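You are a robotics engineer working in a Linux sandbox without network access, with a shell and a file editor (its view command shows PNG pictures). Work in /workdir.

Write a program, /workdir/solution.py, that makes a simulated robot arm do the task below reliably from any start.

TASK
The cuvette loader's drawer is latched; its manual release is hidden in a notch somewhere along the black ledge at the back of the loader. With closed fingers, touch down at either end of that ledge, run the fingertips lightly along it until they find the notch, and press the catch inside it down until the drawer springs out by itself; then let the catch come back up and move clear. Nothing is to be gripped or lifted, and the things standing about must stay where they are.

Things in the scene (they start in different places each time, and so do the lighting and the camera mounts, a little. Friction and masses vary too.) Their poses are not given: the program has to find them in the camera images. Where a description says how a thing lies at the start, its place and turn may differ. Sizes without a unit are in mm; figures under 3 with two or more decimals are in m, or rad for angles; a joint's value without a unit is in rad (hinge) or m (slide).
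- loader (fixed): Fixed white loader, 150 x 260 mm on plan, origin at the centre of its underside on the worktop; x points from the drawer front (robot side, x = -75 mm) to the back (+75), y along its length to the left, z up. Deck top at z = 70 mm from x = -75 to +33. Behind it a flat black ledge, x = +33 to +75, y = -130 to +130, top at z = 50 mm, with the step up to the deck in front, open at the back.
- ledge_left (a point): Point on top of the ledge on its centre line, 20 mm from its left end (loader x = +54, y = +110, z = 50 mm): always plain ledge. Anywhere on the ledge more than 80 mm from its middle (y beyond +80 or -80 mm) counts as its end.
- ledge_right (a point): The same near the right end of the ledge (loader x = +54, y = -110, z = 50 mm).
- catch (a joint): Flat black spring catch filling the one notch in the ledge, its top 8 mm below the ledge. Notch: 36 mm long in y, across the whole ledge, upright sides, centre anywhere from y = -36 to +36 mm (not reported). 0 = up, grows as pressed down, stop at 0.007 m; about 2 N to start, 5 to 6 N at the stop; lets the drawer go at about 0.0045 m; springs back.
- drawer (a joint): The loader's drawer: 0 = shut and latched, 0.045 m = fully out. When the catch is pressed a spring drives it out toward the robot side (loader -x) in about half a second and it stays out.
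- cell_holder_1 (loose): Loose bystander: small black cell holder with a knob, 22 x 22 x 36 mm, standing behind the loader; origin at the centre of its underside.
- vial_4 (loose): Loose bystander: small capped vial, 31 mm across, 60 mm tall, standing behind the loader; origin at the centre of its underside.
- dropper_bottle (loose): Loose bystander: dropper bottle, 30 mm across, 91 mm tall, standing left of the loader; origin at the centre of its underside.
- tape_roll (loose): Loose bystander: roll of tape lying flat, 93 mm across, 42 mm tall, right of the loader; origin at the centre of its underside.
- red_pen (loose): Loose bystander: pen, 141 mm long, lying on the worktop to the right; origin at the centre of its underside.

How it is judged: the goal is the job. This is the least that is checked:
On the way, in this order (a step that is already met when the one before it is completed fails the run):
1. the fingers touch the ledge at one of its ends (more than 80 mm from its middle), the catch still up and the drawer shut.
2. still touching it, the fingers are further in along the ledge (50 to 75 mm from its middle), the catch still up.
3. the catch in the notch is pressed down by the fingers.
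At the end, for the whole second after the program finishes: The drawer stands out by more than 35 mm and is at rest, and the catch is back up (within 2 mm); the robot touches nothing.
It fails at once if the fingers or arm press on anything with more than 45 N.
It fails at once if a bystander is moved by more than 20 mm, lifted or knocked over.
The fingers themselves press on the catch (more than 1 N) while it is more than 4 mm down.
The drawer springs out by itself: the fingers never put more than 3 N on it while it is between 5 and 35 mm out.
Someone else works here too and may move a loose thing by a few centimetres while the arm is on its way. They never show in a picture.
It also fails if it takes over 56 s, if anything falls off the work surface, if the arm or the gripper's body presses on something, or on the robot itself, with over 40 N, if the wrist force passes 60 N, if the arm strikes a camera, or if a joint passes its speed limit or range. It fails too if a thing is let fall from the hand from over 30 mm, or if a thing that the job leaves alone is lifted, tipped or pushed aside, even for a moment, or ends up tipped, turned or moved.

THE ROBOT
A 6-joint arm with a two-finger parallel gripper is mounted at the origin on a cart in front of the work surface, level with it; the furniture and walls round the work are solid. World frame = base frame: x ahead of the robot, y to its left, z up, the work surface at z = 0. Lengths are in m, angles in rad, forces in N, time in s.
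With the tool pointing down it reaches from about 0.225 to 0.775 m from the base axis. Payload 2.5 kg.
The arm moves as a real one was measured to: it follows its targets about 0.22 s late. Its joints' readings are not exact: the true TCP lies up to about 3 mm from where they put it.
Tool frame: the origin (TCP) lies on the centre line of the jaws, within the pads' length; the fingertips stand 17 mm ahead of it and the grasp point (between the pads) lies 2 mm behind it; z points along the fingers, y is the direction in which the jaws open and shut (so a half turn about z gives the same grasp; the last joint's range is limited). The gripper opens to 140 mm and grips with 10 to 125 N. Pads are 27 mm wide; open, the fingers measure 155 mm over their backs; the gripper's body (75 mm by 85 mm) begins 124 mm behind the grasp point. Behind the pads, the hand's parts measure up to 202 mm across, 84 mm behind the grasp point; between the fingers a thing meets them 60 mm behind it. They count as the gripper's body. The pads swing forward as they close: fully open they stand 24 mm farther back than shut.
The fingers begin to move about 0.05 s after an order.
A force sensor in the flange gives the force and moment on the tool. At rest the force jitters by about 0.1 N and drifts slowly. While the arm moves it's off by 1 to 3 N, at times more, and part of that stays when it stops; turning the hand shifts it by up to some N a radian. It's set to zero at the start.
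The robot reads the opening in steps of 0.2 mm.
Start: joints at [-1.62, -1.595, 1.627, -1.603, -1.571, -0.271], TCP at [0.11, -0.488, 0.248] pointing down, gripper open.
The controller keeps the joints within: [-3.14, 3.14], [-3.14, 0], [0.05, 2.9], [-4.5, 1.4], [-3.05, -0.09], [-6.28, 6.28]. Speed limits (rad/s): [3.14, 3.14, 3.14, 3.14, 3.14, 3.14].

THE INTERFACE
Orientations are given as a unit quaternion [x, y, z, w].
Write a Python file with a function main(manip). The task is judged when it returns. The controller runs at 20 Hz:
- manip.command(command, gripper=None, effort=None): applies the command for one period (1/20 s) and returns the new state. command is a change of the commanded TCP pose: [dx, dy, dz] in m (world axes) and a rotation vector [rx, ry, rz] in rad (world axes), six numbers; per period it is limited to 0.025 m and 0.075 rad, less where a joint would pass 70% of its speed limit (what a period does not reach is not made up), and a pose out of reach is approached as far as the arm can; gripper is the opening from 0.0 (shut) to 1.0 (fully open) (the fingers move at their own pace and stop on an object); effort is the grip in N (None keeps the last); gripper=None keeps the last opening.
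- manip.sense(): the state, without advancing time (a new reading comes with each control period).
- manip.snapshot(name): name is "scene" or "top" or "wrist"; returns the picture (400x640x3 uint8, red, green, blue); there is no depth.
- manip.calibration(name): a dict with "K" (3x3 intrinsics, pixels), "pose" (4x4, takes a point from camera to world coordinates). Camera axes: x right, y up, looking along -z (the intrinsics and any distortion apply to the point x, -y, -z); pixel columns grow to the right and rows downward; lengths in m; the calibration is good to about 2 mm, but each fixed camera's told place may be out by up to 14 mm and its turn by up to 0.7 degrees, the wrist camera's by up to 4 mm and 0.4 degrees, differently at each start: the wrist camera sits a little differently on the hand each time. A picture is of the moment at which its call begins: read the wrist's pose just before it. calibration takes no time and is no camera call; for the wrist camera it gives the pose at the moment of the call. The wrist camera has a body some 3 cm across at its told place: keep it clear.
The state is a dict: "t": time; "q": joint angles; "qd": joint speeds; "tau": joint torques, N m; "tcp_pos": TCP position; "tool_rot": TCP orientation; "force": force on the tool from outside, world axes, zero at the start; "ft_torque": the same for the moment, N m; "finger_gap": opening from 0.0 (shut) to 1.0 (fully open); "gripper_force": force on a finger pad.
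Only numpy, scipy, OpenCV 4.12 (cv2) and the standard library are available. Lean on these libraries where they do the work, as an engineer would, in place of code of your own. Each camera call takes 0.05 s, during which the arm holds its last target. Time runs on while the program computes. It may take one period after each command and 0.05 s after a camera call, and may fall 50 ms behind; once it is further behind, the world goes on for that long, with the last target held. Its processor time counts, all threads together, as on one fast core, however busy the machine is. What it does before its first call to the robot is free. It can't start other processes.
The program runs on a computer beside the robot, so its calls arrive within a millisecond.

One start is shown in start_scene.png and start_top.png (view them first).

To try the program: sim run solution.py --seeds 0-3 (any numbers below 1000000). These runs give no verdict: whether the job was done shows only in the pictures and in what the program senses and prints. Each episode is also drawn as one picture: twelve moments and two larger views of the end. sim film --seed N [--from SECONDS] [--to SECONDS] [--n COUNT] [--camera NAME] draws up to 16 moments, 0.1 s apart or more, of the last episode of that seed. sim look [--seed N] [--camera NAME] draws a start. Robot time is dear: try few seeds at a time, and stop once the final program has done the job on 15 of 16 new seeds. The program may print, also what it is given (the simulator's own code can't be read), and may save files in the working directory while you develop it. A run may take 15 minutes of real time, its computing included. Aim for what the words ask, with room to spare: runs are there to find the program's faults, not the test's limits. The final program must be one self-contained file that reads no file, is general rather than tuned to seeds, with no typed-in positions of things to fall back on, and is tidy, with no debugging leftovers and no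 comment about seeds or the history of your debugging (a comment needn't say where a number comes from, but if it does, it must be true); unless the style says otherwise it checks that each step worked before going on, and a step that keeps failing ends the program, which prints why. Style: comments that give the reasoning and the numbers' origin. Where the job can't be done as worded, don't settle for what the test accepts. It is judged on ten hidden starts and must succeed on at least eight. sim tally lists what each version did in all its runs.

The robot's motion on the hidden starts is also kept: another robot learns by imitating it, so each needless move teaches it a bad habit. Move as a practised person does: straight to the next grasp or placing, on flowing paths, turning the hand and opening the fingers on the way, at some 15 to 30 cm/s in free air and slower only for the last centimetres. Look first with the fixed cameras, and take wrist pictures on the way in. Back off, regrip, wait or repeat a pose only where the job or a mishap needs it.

```bash
cd /workdir; ls -la; sim --help; nproc; python3 -V
```

View /workdir/start_scene.png

View /workdir/start_top.png

```text
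total 776
drwxr-xr-x  3 agent agent   4096 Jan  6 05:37 .
drwxr-xr-x 23 root  root    4096 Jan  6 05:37 ..
drwxr-xr-x  2 agent agent   4096 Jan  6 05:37 pics
-rw-r--r--  1 agent agent 377202 Jan  1  1970 start_scene.png
-rw-r--r--  1 agent agent 398204 Jan  1  1970 start_top.png
usage: sim [-h] {run,look,film,tally} ...

positional arguments:
  {run,look,film,tally}

options:
  -h, --help            show this help message and exit
4
Python 3.13.15
```

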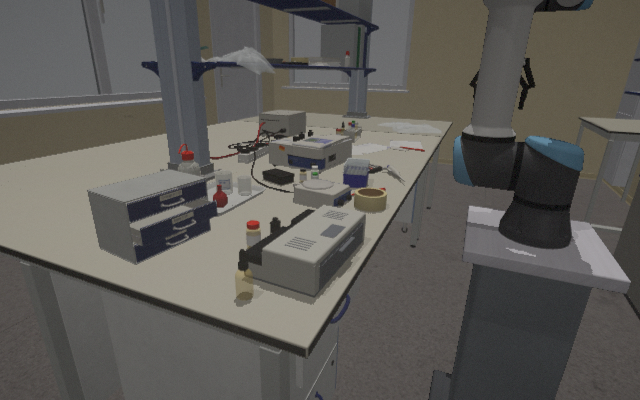

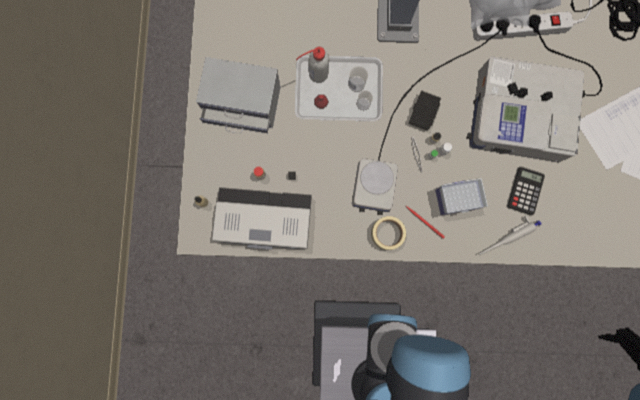

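```bash
cd /workdir; sim run -h; sim look -h; sim film -h; ls pics; for s in 1 2 3 4 5 6; do sim look --seed $s --camera top; done; sim look --seed 1 --camera wrist
```

```text
usage: sim run [-h] [--seeds SEEDS] [--film] program

positional arguments:
  program

options:
  -h, --help     show this help message and exit
  --seeds SEEDS
  --film
usage: sim look [-h] [--seed SEED] [--camera CAMERA]

options:
  -h, --help       show this help message and exit
  --seed SEED
  --camera CAMERA
usage: sim film [-h] [--seed SEED] [--from START] [--to STOP] [--n N]
                [--camera CAMERA]

options:
  -h, --help       show this help message and exit
  --seed SEED
  --from START
  --to STOP
  --n N
  --camera CAMERA
picture: /workdir/pics/look_1.png
picture: /workdir/pics/look_2.png
picture: /workdir/pics/look_3.png
picture: /workdir/pics/look_4.png
picture: /workdir/pics/look_5.png
picture: /workdir/pics/look_6.png
picture: /workdir/pics/look_7.png
```

```bash
cd /workdir; python3 -c "
import cv2,numpy as np
im=[cv2.imread(f'pics/look_{i}.png') for i in range(1,8)]
print([i.shape for i in im])
cv2.imwrite('m.png',np.vstack([np.hstack(im[i:i+2]) for i in (0,2,4)]))"
```

View /workdir/m.png

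View /workdir/pics/look_7.png

```text
[(400, 640, 3), (400, 640, 3), (400, 640, 3), (400, 640, 3), (400, 640, 3), (400, 640, 3), (400, 640, 3)]
```

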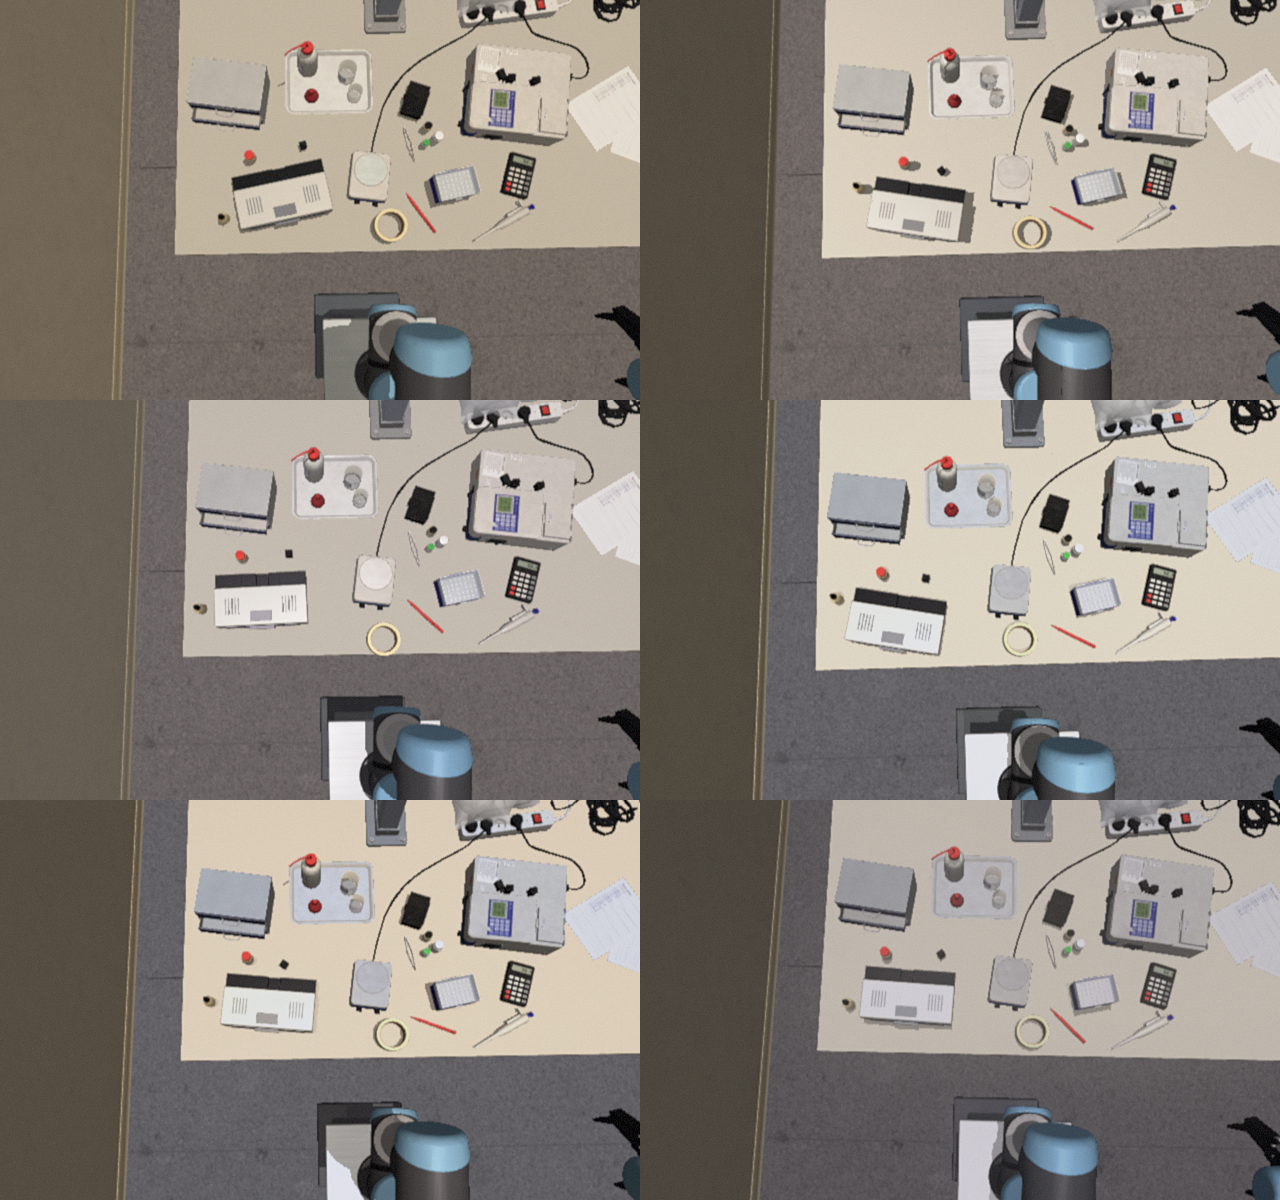

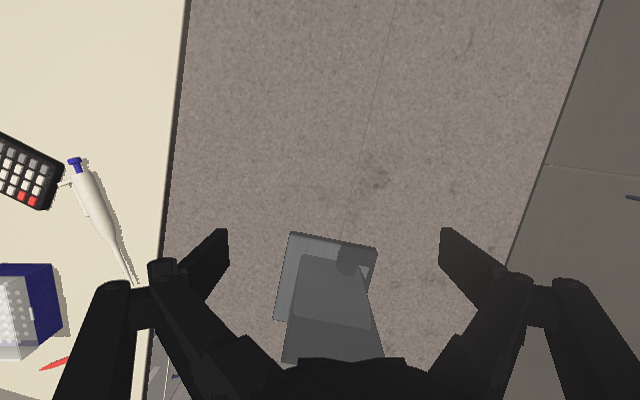

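```bash
cd /workdir; mkdir -p d; cat > grab.py <<'E'
import numpy as np, pickle, time
def main(m):
    np.set_printoptions(precision=4,suppress=True)
    s=m.sense(); print(s)
    d={'s':s}
    for n in ('top','scene','wrist'):
        c=m.calibration(n); print(n,c)
        d[n]=(m.snapshot(n),c)
    pickle.dump(d,open('d/start_%d.pkl'%(time.time()*1000),'wb'))
E
time sim run grab.py --seeds 0-3; ls d
```

```text
seed 0: ran (1.45 s)
  peaks (forces smoothed over 0.04 s; joint_speed as a share of its limit): {'wrist_N': 0.02, 'joint_speed': 0.0}
  printed:
    {'t': 0.0, 'q': array([-1.6203, -1.5945,  1.6272, -1.6035, -1.5708, -0.2713]), 'qd': array([ 0.0002, -0.0003, -0.0004, -0.0005, -0.0006, -0.0001]), 'tau': array([  0.0062, -22.5472, -23.705 ,  -2.6452,  -0.0028,   0.0031]), 'tcp_pos': array([ 0.11  , -0.4878,  0.2482]), 'tool_rot': array([ 0.781 , -0.6245, -0.    ,  0.    ]), 'force': array([0., 0., 0.]), 'ft_torque': array([-0.    , -0.0006,  0.0003]), 'gripper_force': 0.0, 'finger_gap': 0.9997499999999999}
    top {'K': array([[470.929 ,   0.    , 313.4851],
           [  0.    , 470.929 , 194.8332],
           [  0.    ,   0.    ,   1.    ]]), 'pose': array([[-0.0031,  0.9883, -0.1526,  0.3272],
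           [-1.    , -0.0028,  0.0019,  0.2053],
           [ 0.0015,  0.1526,  0.9883,  1.3634],
           [ 0.    ,  0.    ,  0.    ,  1.    ]])}
    scene {'K': array([[359.5602,   0.    , 311.3712],
           [  0.    , 359.5602, 205.3061],
           [  0.    ,   0.    ,   1.    ]]), 'pose': array([[-0.9226,  0.108 , -0.3704,  0.1544],
           [-0.3852, -0.3134,  0.868 ,  0.9492],
           [-0.0224,  0.9434,  0.3308,  0.3546],
           [ 0.    ,  0.    ,  0.    ,  1.    ]])}
    wrist {'K': array([[316.1523,   0.    , 320.4604],
           [  0.    , 316.1523, 202.6676],
           [  0.    ,   0.    ,   1.    ]]), 'pose': array([[-0.9756,  0.2144,  0.0482,  0.137 ],
           [-0.2198, -0.9524, -0.2112, -0.5564],
           [ 0.0006, -0.2166,  0.9763,  0.4543],
           [ 0.    ,  0.    ,  0.    ,  1.    ]])}
seed 1: ran (1.45 s)
  peaks (forces smoothed over 0.04 s; joint_speed as a share of its limit): {'wrist_N': 0.02, 'joint_speed': 0.0}
  printed:
    {'t': 0.0, 'q': array([-1.6203, -1.5945,  1.6272, -1.6035, -1.5708, -0.2713]), 'qd': array([-0.0002,  0.0001, -0.0003, -0.0002,  0.0007,  0.0005]), 'tau': array([  0.0079, -22.5576, -23.701 ,  -2.644 ,   0.006 ,   0.0073]), 'tcp_pos': array([ 0.11  , -0.4878,  0.2482]), 'tool_rot': array([ 0.781 , -0.6245, -0.    ,  0.    ]), 'force': array([0., 0., 0.]), 'ft_torque': array([0.0065, 0.0044, 0.0025]), 'gripper_force': 0.0, 'finger_gap': 0.9997499999999999}
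    top {'K': array([[470.929 ,   0.    , 313.4851],
           [  0.    , 470.929 , 194.8332],
           [  0.    ,   0.    ,   1.    ]]), 'pose': array([[-0.0189,  0.9915, -0.1289,  0.317 ],
           [-0.9998, -0.0189,  0.0014,  0.1977],
           [-0.0011,  0.1289,  0.9917,  1.3525],
           [ 0.    ,  0.    ,  0.    ,  1.    ]])}
    scene {'K': array([[359.5602,   0.    , 311.3712],
           [  0.    , 359.5602, 205.3061],
           [  0.    ,   0.    ,   1.    ]]), 'pose': array([[-0.9038,  0.1384, -0.405 ,  0.174 ],
           [-0.428 , -0.3074,  0.8499,  0.9699],
           [-0.0068,  0.9415,  0.337 ,  0.3496],
           [ 0.    ,  0.    ,  0.    ,  1.    ]])}
    wrist {'K': array([[316.1523,   0.    , 320.4604],
           [  0.    , 316.1523, 202.6676],
           [  0.    ,   0.    ,   1.    ]]), 'pose': array([[-0.9756,  0.2144,  0.0482,  0.1371],
           [-0.2198, -0.9524, -0.2112, -0.5564],
           [ 0.0006, -0.2166,  0.9763,  0.4543],
           [ 0.    ,  0.    ,  0.    ,  1.    ]])}
seed 2: ran (1.45 s)
  peaks (forces smoothed over 0.04 s; joint_speed as a share of its limit): {'wrist_N': 0.02, 'joint_speed': 0.0}
  printed:
    {'t': 0.0, 'q': array([-1.6203, -1.5945,  1.6272, -1.6035, -1.5708, -0.2713]), 'qd': array([-0.0003, -0.0003,  0.0006,  0.    ,  0.0004, -0.0005]), 'tau': array([  0.0062, -22.5647, -23.7053,  -2.6454,  -0.002 ,  -0.0058]), 'tcp_pos': array([ 0.11  , -0.4878,  0.2482]), 'tool_rot': array([ 0.781 , -0.6245, -0.    ,  0.    ]), 'force': array([0., 0., 0.]), 'ft_torque': array([-0.0001,  0.001 ,  0.0007]), 'gripper_force': 0.0, 'finger_gap': 0.9997499999999999}
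    top {'K': array([[470.929 ,   0.    , 313.4851],
           [  0.    , 470.929 , 194.8332],
           [  0.    ,   0.    ,   1.    ]]), 'pose': array([[-0.0304,  0.9878, -0.1524,  0.3103],
           [-0.9995, -0.0315, -0.0046,  0.1863],
           [-0.0094,  0.1522,  0.9883,  1.3903],
           [ 0.    ,  0.    ,  0.    ,  1.    ]])}
    scene {'K': array([[359.5602,   0.    , 311.3712],
           [  0.    , 359.5602, 205.3061],
           [  0.    ,   0.    ,   1.    ]]), 'pose': array([[-0.9099,  0.1432, -0.3894,  0.1471],
           [-0.4149, -0.3128,  0.8544,  0.9553],
           [ 0.0005,  0.939 ,  0.344 ,  0.3552],
           [ 0.    ,  0.    ,  0.    ,  1.    ]])}
    wrist {'K': array([[316.1523,   0.    , 320.4604],
           [  0.    , 316.1523, 202.6676],
           [  0.    ,   0.    ,   1.    ]]), 'pose': array([[-0.9756,  0.2144,  0.0482,  0.1371],
           [-0.2198, -0.9524, -0.2112, -0.5564],
           [ 0.0006, -0.2166,  0.9763,  0.4543],
           [ 0.    ,  0.    ,  0.    ,  1.    ]])}
seed 3: ran (1.45 s)
  peaks (forces smoothed over 0.04 s; joint_speed as a share of its limit): {'wrist_N': 0.02, 'joint_speed': 0.0}
  printed:
    {'t': 0.0, 'q': array([-1.6203, -1.5945,  1.6272, -1.6035, -1.5708, -0.2713]), 'qd': array([-0.0004,  0.0003,  0.0003,  0.0001, -0.0002, -0.0004]), 'tau': array([ -0.0004, -22.5764, -23.7071,  -2.6364,   0.0017,  -0.0012]), 'tcp_pos': array([ 0.11  , -0.4878,  0.2482]), 'tool_rot': array([ 0.781 , -0.6245, -0.    ,  0.    ]), 'force': array([0., 0., 0.]), 'ft_torque': array([-0.0052,  0.0008,  0.0039]), 'gripper_force': 0.0, 'finger_gap': 0.9997499999999999}
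    top {'K': array([[470.929 ,   0.    , 313.4851],
           [  0.    , 470.929 , 194.8332],
           [  0.    ,   0.    ,   1.    ]]), 'pose': array([[-0.0121,  0.9906, -0.136 ,  0.3247],
           [-0.9999, -0.012 ,  0.0017,  0.1864],
           [ 0.0001,  0.136 ,  0.9907,  1.3836],
           [ 0.    ,  0.    ,  0.    ,  1.    ]])}
    scene {'K': array([[359.5602,   0.    , 311.3712],
           [  0.    , 359.5602, 205.3061],
           [  0.    ,   0.    ,   1.    ]]), 'pose': array([[-0.9054,  0.1558, -0.3948,  0.1593],
           [-0.424 , -0.2867,  0.8591,  0.9688],
           [ 0.0207,  0.9453,  0.3257,  0.3601],
           [ 0.    ,  0.    ,  0.    ,  1.    ]])}
    wrist {'K': array([[316.1523,   0.    , 320.4604],
           [  0.    , 316.1523, 202.6676],
           [  0.    ,   0.    ,   1.    ]]), 'pose': array([[-0.9756,  0.2144,  0.0482,  0.1371],
           [-0.2198, -0.9524, -0.2112, -0.5564],
           [ 0.0006, -0.2166,  0.9763,  0.4543],
           [ 0.    ,  0.    ,  0.    ,  1.    ]])}
4 run
start_1799213926777.pkl
start_1799213926927.pkl
start_1799213926980.pkl
start_1799213927827.pkl

real	0m3.750s
user	0m0.030s
sys	0m0.000s
```

```bash
cd /workdir; cat > vis.py <<'E'
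import cv2, numpy as np
from scipy.spatial.transform import Rotation as Rot
def project(cal,pts):
    T=np.asarray(cal['pose']);K=np.asarray(cal['K'])
    c=(pts-T[:3,3])@T[:3,:3]*[1,-1,-1]
    return (c@K.T)[...,:2]/c[...,2:]
def rot2(a): return np.array([[np.cos(a),-np.sin(a),0],[np.sin(a),np.cos(a),0],[0,0,1]])
def coarse(img,cal):
    g=np.log(cv2.cvtColor(img,cv2.COLOR_RGB2GRAY).astype(np.float32)+20)
    px=0.004;n=300
    T=np.asarray(cal['pose']);K=np.asarray(cal['K'])
    xs=np.arange(-0.072,0.092,px); ys=np.arange(-0.14,0.1401,px)
    X,Y=np.meshgrid(xs,ys)
    t=np.where((X>0.033)&(X<0.075)&(abs(Y)<0.13),0,1).astype(np.float32)
    best=None
    for a in np.radians(np.arange(-45,46,3)):
        R=rot2(a); o=np.array([0.5,0,0.05])-R@[0.5,0.8,0]
        H=K@np.diag([1,-1,-1])@T[:3,:3].T@np.c_[R[:,0]*px,R[:,1]*px,o-T[:3,3]]
        w=cv2.warpPerspective(g,H,(250,400),flags=cv2.INTER_LINEAR|cv2.WARP_INVERSE_MAP,borderMode=cv2.BORDER_REPLICATE)
        _,v,_,l=cv2.minMaxLoc(cv2.matchTemplate(w,t,cv2.TM_CCOEFF_NORMED))
        if best is None or v>best[0]:
            p=o+R@[l[0]*px-xs[0],l[1]*px-ys[0],0]
            best=(v,p[0],p[1],a)
    return best
E
python3 -c "
from vis import *
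import pickle,glob,time
o=[]
for f in sorted(glob.glob('d/start*')):
    d=pickle.load(open(f,'rb'));t=time.time();print(coarse(*d['top']),time.time()-t)
    o.append(np.hstack([cv2.resize(d['top'][0][140:280,170:370],None,fx=3,fy=3,interpolation=cv2.INTER_CUBIC),cv2.resize(d['scene'][0][180:320,210:410],None,fx=3,fy=3,interpolation=cv2.INTER_CUBIC)]))
cv2.imwrite('m.png',np.vstack(o[:3])[...,::-1])
"
```

View /workdir/m.png

```text
(0.9172238707542419, np.float64(0.48245840566008136), np.float64(0.3022520346796921), np.float64(-0.20943951023931956)) 0.06356358528137207
(0.9272903203964233, np.float64(0.4926484018091852), np.float64(0.28469273612798907), np.float64(0.20943951023931956)) 0.059482574462890625
(0.9374576210975647, np.float64(0.5025970532224341), np.float64(0.3325917246633775), np.float64(0.05235987755982989)) 0.05775618553161621
(0.9352989792823792, np.float64(0.46264981023198526), np.float64(0.2860156697181), np.float64(-0.20943951023931956)) 0.053266048431396484
```

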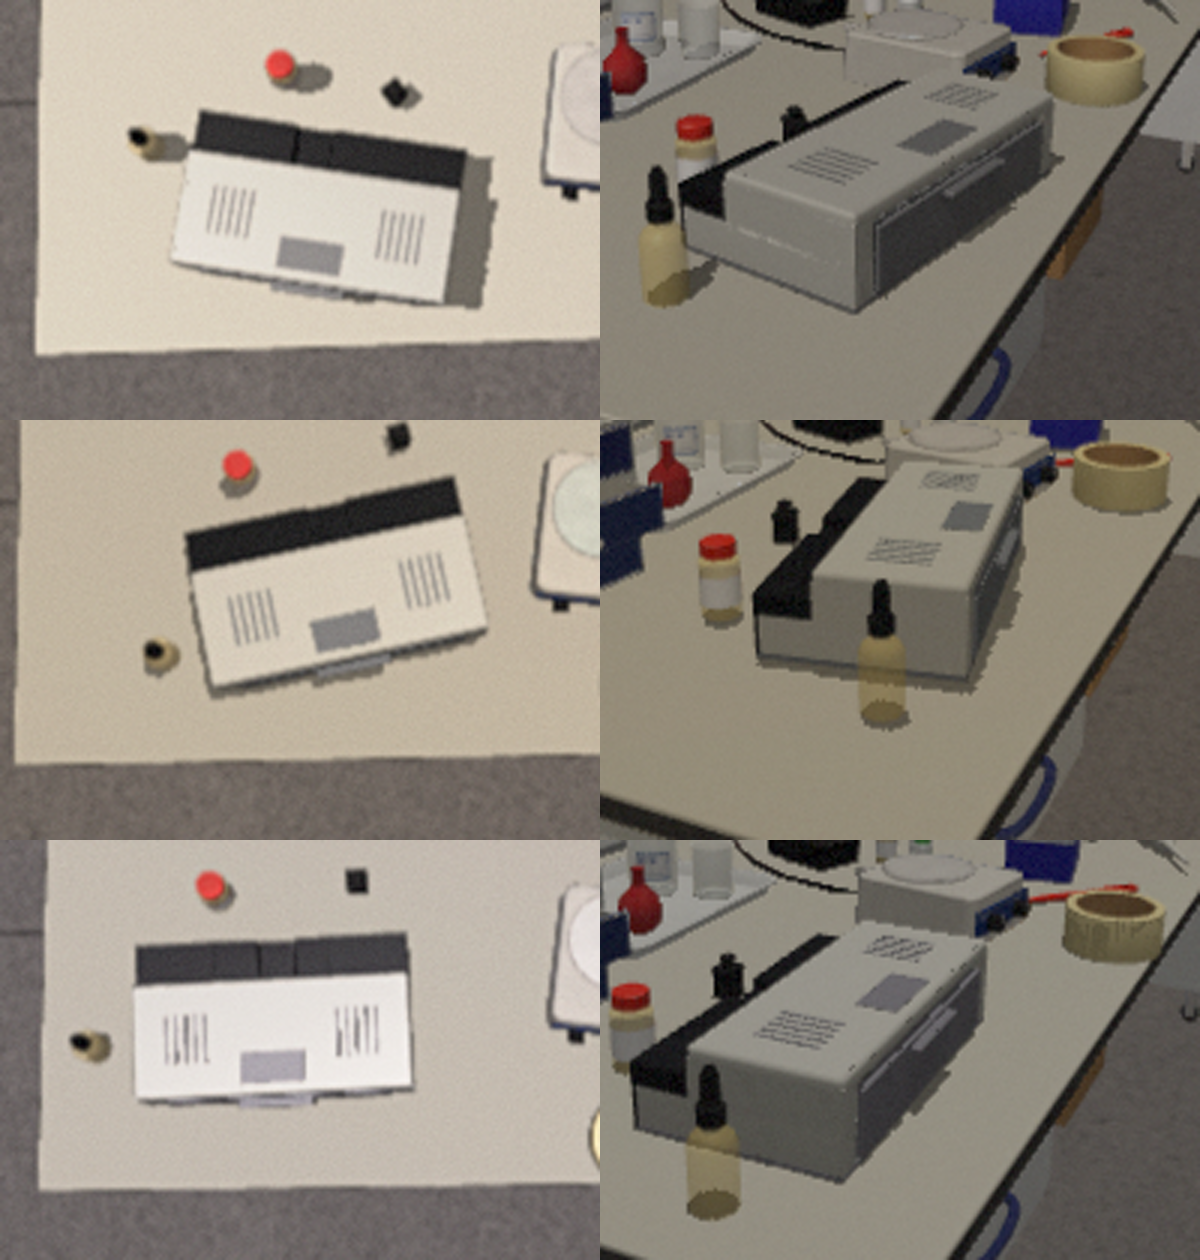

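```bash
cd /workdir; cat vis.py > ex1.py; cat >> ex1.py <<'E'
import pickle,time
def main(m):
    s=m.sense(); top=(m.snapshot('top'),m.calibration('top'))
    v,x,y,a=coarse(*top)
    p0=s['tcp_pos'].copy();R0=Rot.from_quat(s['tool_rot'])
    goal=np.array([x,y,0])+rot2(a)@[0.056,-0.108,0.13]
    R1=Rot.from_matrix(rot2(a)@np.diag([1,-1,-1]))
    rv=(R1*R0.inv()).as_rotvec()
    c=goal*[1,1,0]+[0,-0.02,0.26]
    N=75;last=p0;lu=0;pics=[];log=[]
    for i in range(1,N+15):
        t=min(i/N,1);u=t*t*(3-2*t)
        p=(1-u)**2*p0+2*u*(1-u)*c+u*u*goal
        s=m.command(np.r_[p-last,rv*(u-lu)],gripper=0.0);last=p;lu=u
        log.append((p,s))
        if i in (42,48,54,60,66,N+14):
            cal=m.calibration('wrist');pics.append((m.snapshot('wrist'),cal,s))
    pickle.dump(dict(top=top,co=(x,y,a),pics=pics,log=log,scene=(m.snapshot('scene'),m.calibration('scene')),top2=m.snapshot('top')),open('d/ex1_%.3f.pkl'%x,'wb'))
    print(s)
E
sim run ex1.py --seeds 0-2; python3 -c "
from vis import *
import pickle,glob
fs=sorted(glob.glob('d/ex1*'))
d=pickle.load(open(fs[0],'rb'))
im=[p[0] for p in d['pics']]+[d['scene'][0],d['top2']]
cv2.imwrite('m.png',np.vstack([np.hstack(im[i:i+2]) for i in (0,2,4,6)])[...,::-1])
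np.set_printoptions(precision=4,suppress=True,linewidth=200)
for p,s in d['log'][::3]: print(round(s['t'],2),p,s['tcp_pos'],s['force'],round(s['finger_gap'],3))
"
```

View /workdir/m.png

```text
seed 0: ran (6.26 s, 0.06 s of it while the program computed)
  peaks (forces smoothed over 0.04 s; joint_speed as a share of its limit): {'wrist_N': 1.11, 'joint_speed': 0.36}
  printed:
    {'t': 4.8083, 'q': array([ 0.069396, -1.487076,  1.824132, -1.907856, -1.570788,  0.27888 ]), 'qd': array([ 0.00015293,  0.00067093,  0.00050954, -0.00082223,  0.00037639,
           -0.00014529]), 'tau': array([-9.46723238e-03, -2.62654082e+01, -2.25045938e+01, -2.63904705e+00,
            4.49435269e-03,  1.19676706e-02]), 'tcp_pos': array([0.49497542, 0.1687306 , 0.13000741]), 'tool_rot': array([ 9.94519570e-01, -1.04550586e-01,  1.08747917e-06, -4.41863964e-06]), 'force': array([-9.81708468, -3.99109683, -0.16087506]), 'ft_torque': array([-0.12677934,  0.33192074,  0.06013636]), 'gripper_force': 0.0, 'finger_gap': 0.0}
seed 1: ran (6.27 s, 0.07 s of it while the program computed)
  peaks (forces smoothed over 0.04 s; joint_speed as a share of its limit): {'wrist_N': 1.21, 'joint_speed': 0.37}
  printed:
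    {'t': 4.8167, 'q': array([ 0.09804 , -1.305468,  1.606572, -1.871892, -1.570788, -0.11136 ]), 'qd': array([ 2.76690998e-04,  1.71052773e-05, -2.05437580e-04, -2.10937557e-04,
           -1.12709860e-03,  1.65270450e-04]), 'tau': array([ 3.09091978e-03, -3.46650412e+01, -2.27521334e+01, -2.63567748e+00,
           -6.24623341e-03,  7.13189549e-04]), 'tcp_pos': array([0.56987748, 0.1906998 , 0.13000362]), 'tool_rot': array([ 9.94523960e-01,  1.04508816e-01, -4.13557709e-06, -4.19103314e-06]), 'force': array([ 1.1002248,  9.2362015, -0.1511283]), 'ft_torque': array([ 0.0545207 , -0.01230113,  0.14316329]), 'gripper_force': 0.0, 'finger_gap': 0.0}
seed 2: ran (6.26 s, 0.06 s of it while the program computed)
  peaks (forces smoothed over 0.04 s; joint_speed as a share of its limit): {'wrist_N': 1.15, 'joint_speed': 0.37}
  printed:
    {'t': 4.8083, 'q': array([ 0.097452, -1.430424,  1.76022 , -1.900584, -1.5708  ,  0.306936]), 'qd': array([ 0.00010498,  0.00050182,  0.00062091, -0.00076976,  0.00115068,
           -0.00051717]), 'tau': array([-4.82291205e-05, -2.88881143e+01, -2.25529171e+01, -2.63558830e+00,
           -1.02156993e-02,  3.98094752e-03]), 'tcp_pos': array([0.51478023, 0.18496339, 0.13000364]), 'tool_rot': array([ 9.94519570e-01, -1.04550586e-01, -3.70975722e-06,  2.63527771e-06]), 'force': array([0.48181382, 2.72680945, 0.63269628]), 'ft_torque': array([-0.02669113,  0.00458648, -0.00128914]), 'gripper_force': 0.0, 'finger_gap': 0.0}
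seed 0 drawn, picture: /workdir/pics/film_7_0.png
seed 1 drawn, picture: /workdir/pics/film_7_1.png
seed 2 drawn, picture: /workdir/pics/film_7_2.png
3 run
0.16 [ 0.1104 -0.4871  0.2482] [ 0.11   -0.4878  0.2482] [-0.1428  0.0973 -0.1693] 1.0
0.31 [ 0.1163 -0.4773  0.2484] [ 0.1106 -0.4867  0.2482] [-0.6199 -0.9994 -0.2385] 0.752
0.46 [ 0.1286 -0.4569  0.2487] [ 0.1149 -0.4797  0.2483] [-1.1976 -1.1646 -0.318 ] 0.484
0.61 [ 0.1465 -0.4274  0.249 ] [ 0.1248 -0.4636  0.2486] [-1.1038 -0.7495  0.1946] 0.216
0.76 [ 0.1689 -0.3902  0.2492] [ 0.1405 -0.4383  0.2491] [-2.6009 -1.5317  0.3864] 0.001
0.91 [ 0.1949 -0.3471  0.249 ] [ 0.1613 -0.4049  0.2496] [-1.5418 -1.1239 -0.8934] 0.0
1.06 [ 0.2233 -0.2998  0.2483] [ 0.1861 -0.365   0.2496] [-1.8678  0.2763 -0.058 ] 0.0
1.21 [ 0.2533 -0.25    0.247 ] [ 0.2139 -0.3202  0.2491] [-1.163   0.5465 -0.4937] 0.0
1.36 [ 0.2837 -0.1992  0.2448] [ 0.2435 -0.2721  0.2479] [-2.5861  1.6365 -1.0183] 0.0
1.51 [ 0.3138 -0.1488  0.2416] [ 0.2738 -0.2224  0.2458] [-2.0275  0.2522 -0.597 ] 0.0
1.66 [ 0.3428 -0.1001  0.2374] [ 0.3038 -0.1726  0.243 ] [-3.221   0.2403  0.2977] 0.0
1.81 [ 0.37   -0.0542  0.2321] [ 0.3328 -0.1238  0.2392] [-4.1949  0.3795 -0.7289] 0.0
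1.96 [ 0.3948 -0.012   0.2257] [ 0.3601 -0.0773  0.2345] [-3.78   -1.0085 -0.2461] 0.0
2.11 [0.417  0.0258 0.2183] [ 0.3854 -0.0337  0.2287] [-5.0467  0.0758 -0.0723] 0.0
2.31 [0.4362 0.059  0.2099] [0.4148 0.0179 0.2194] [-4.9522  0.9548  0.5501] 0.0
2.46 [0.4523 0.0871 0.2008] [0.4306 0.0466 0.2128] [-6.5452 -0.968  -0.5321] 0.0
2.66 [0.4654 0.1103 0.1912] [0.4505 0.082  0.202 ] [-6.757  -0.5054 -0.4031] 0.0
2.81 [0.4756 0.1287 0.1812] [0.4613 0.1018 0.1943] [-7.44   -1.8704 -0.3488] 0.0
3.01 [0.4831 0.1427 0.1712] [0.4741 0.1253 0.1824] [-8.7048 -2.3566 -0.3179] 0.0
3.16 [0.4884 0.1529 0.1616] [0.4806 0.1376 0.1744] [-8.5827 -2.4504 -0.5191] 0.0
3.36 [0.4917 0.1599 0.1526] [0.4874 0.1509 0.1627] [-9.098  -3.2905 -0.5998] 0.0
3.51 [0.4937 0.1643 0.1447] [0.4905 0.1572 0.1555] [-8.688  -2.4674 -0.447 ] 0.0
3.71 [0.4946 0.1668 0.1381] [0.4932 0.1633 0.1458] [-9.2146 -3.5151 -0.32  ] 0.0
3.86 [0.4949 0.1681 0.1333] [0.4942 0.1658 0.1403] [-9.5431 -3.7377  0.3317] 0.0
4.01 [0.495  0.1686 0.1305] [0.4947 0.1674 0.1355] [-9.5433 -2.912   0.0112] 0.0
4.16 [0.495  0.1687 0.13  ] [0.4949 0.1682 0.1321] [-9.4347 -4.0946  0.0303] 0.0
4.31 [0.495  0.1687 0.13  ] [0.4949 0.1686 0.1306] [-9.1919 -3.7678 -0.5984] 0.0
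4.46 [0.495  0.1687 0.13  ] [0.495  0.1687 0.1302] [-9.5648 -3.8171 -0.2776] 0.0
4.61 [0.495  0.1687 0.13  ] [0.495  0.1687 0.13  ] [-9.8018 -3.8028 -0.1387] 0.0
4.76 [0.495  0.1687 0.13  ] [0.495  0.1687 0.13  ] [-9.667  -3.8522 -0.3424] 0.0
```

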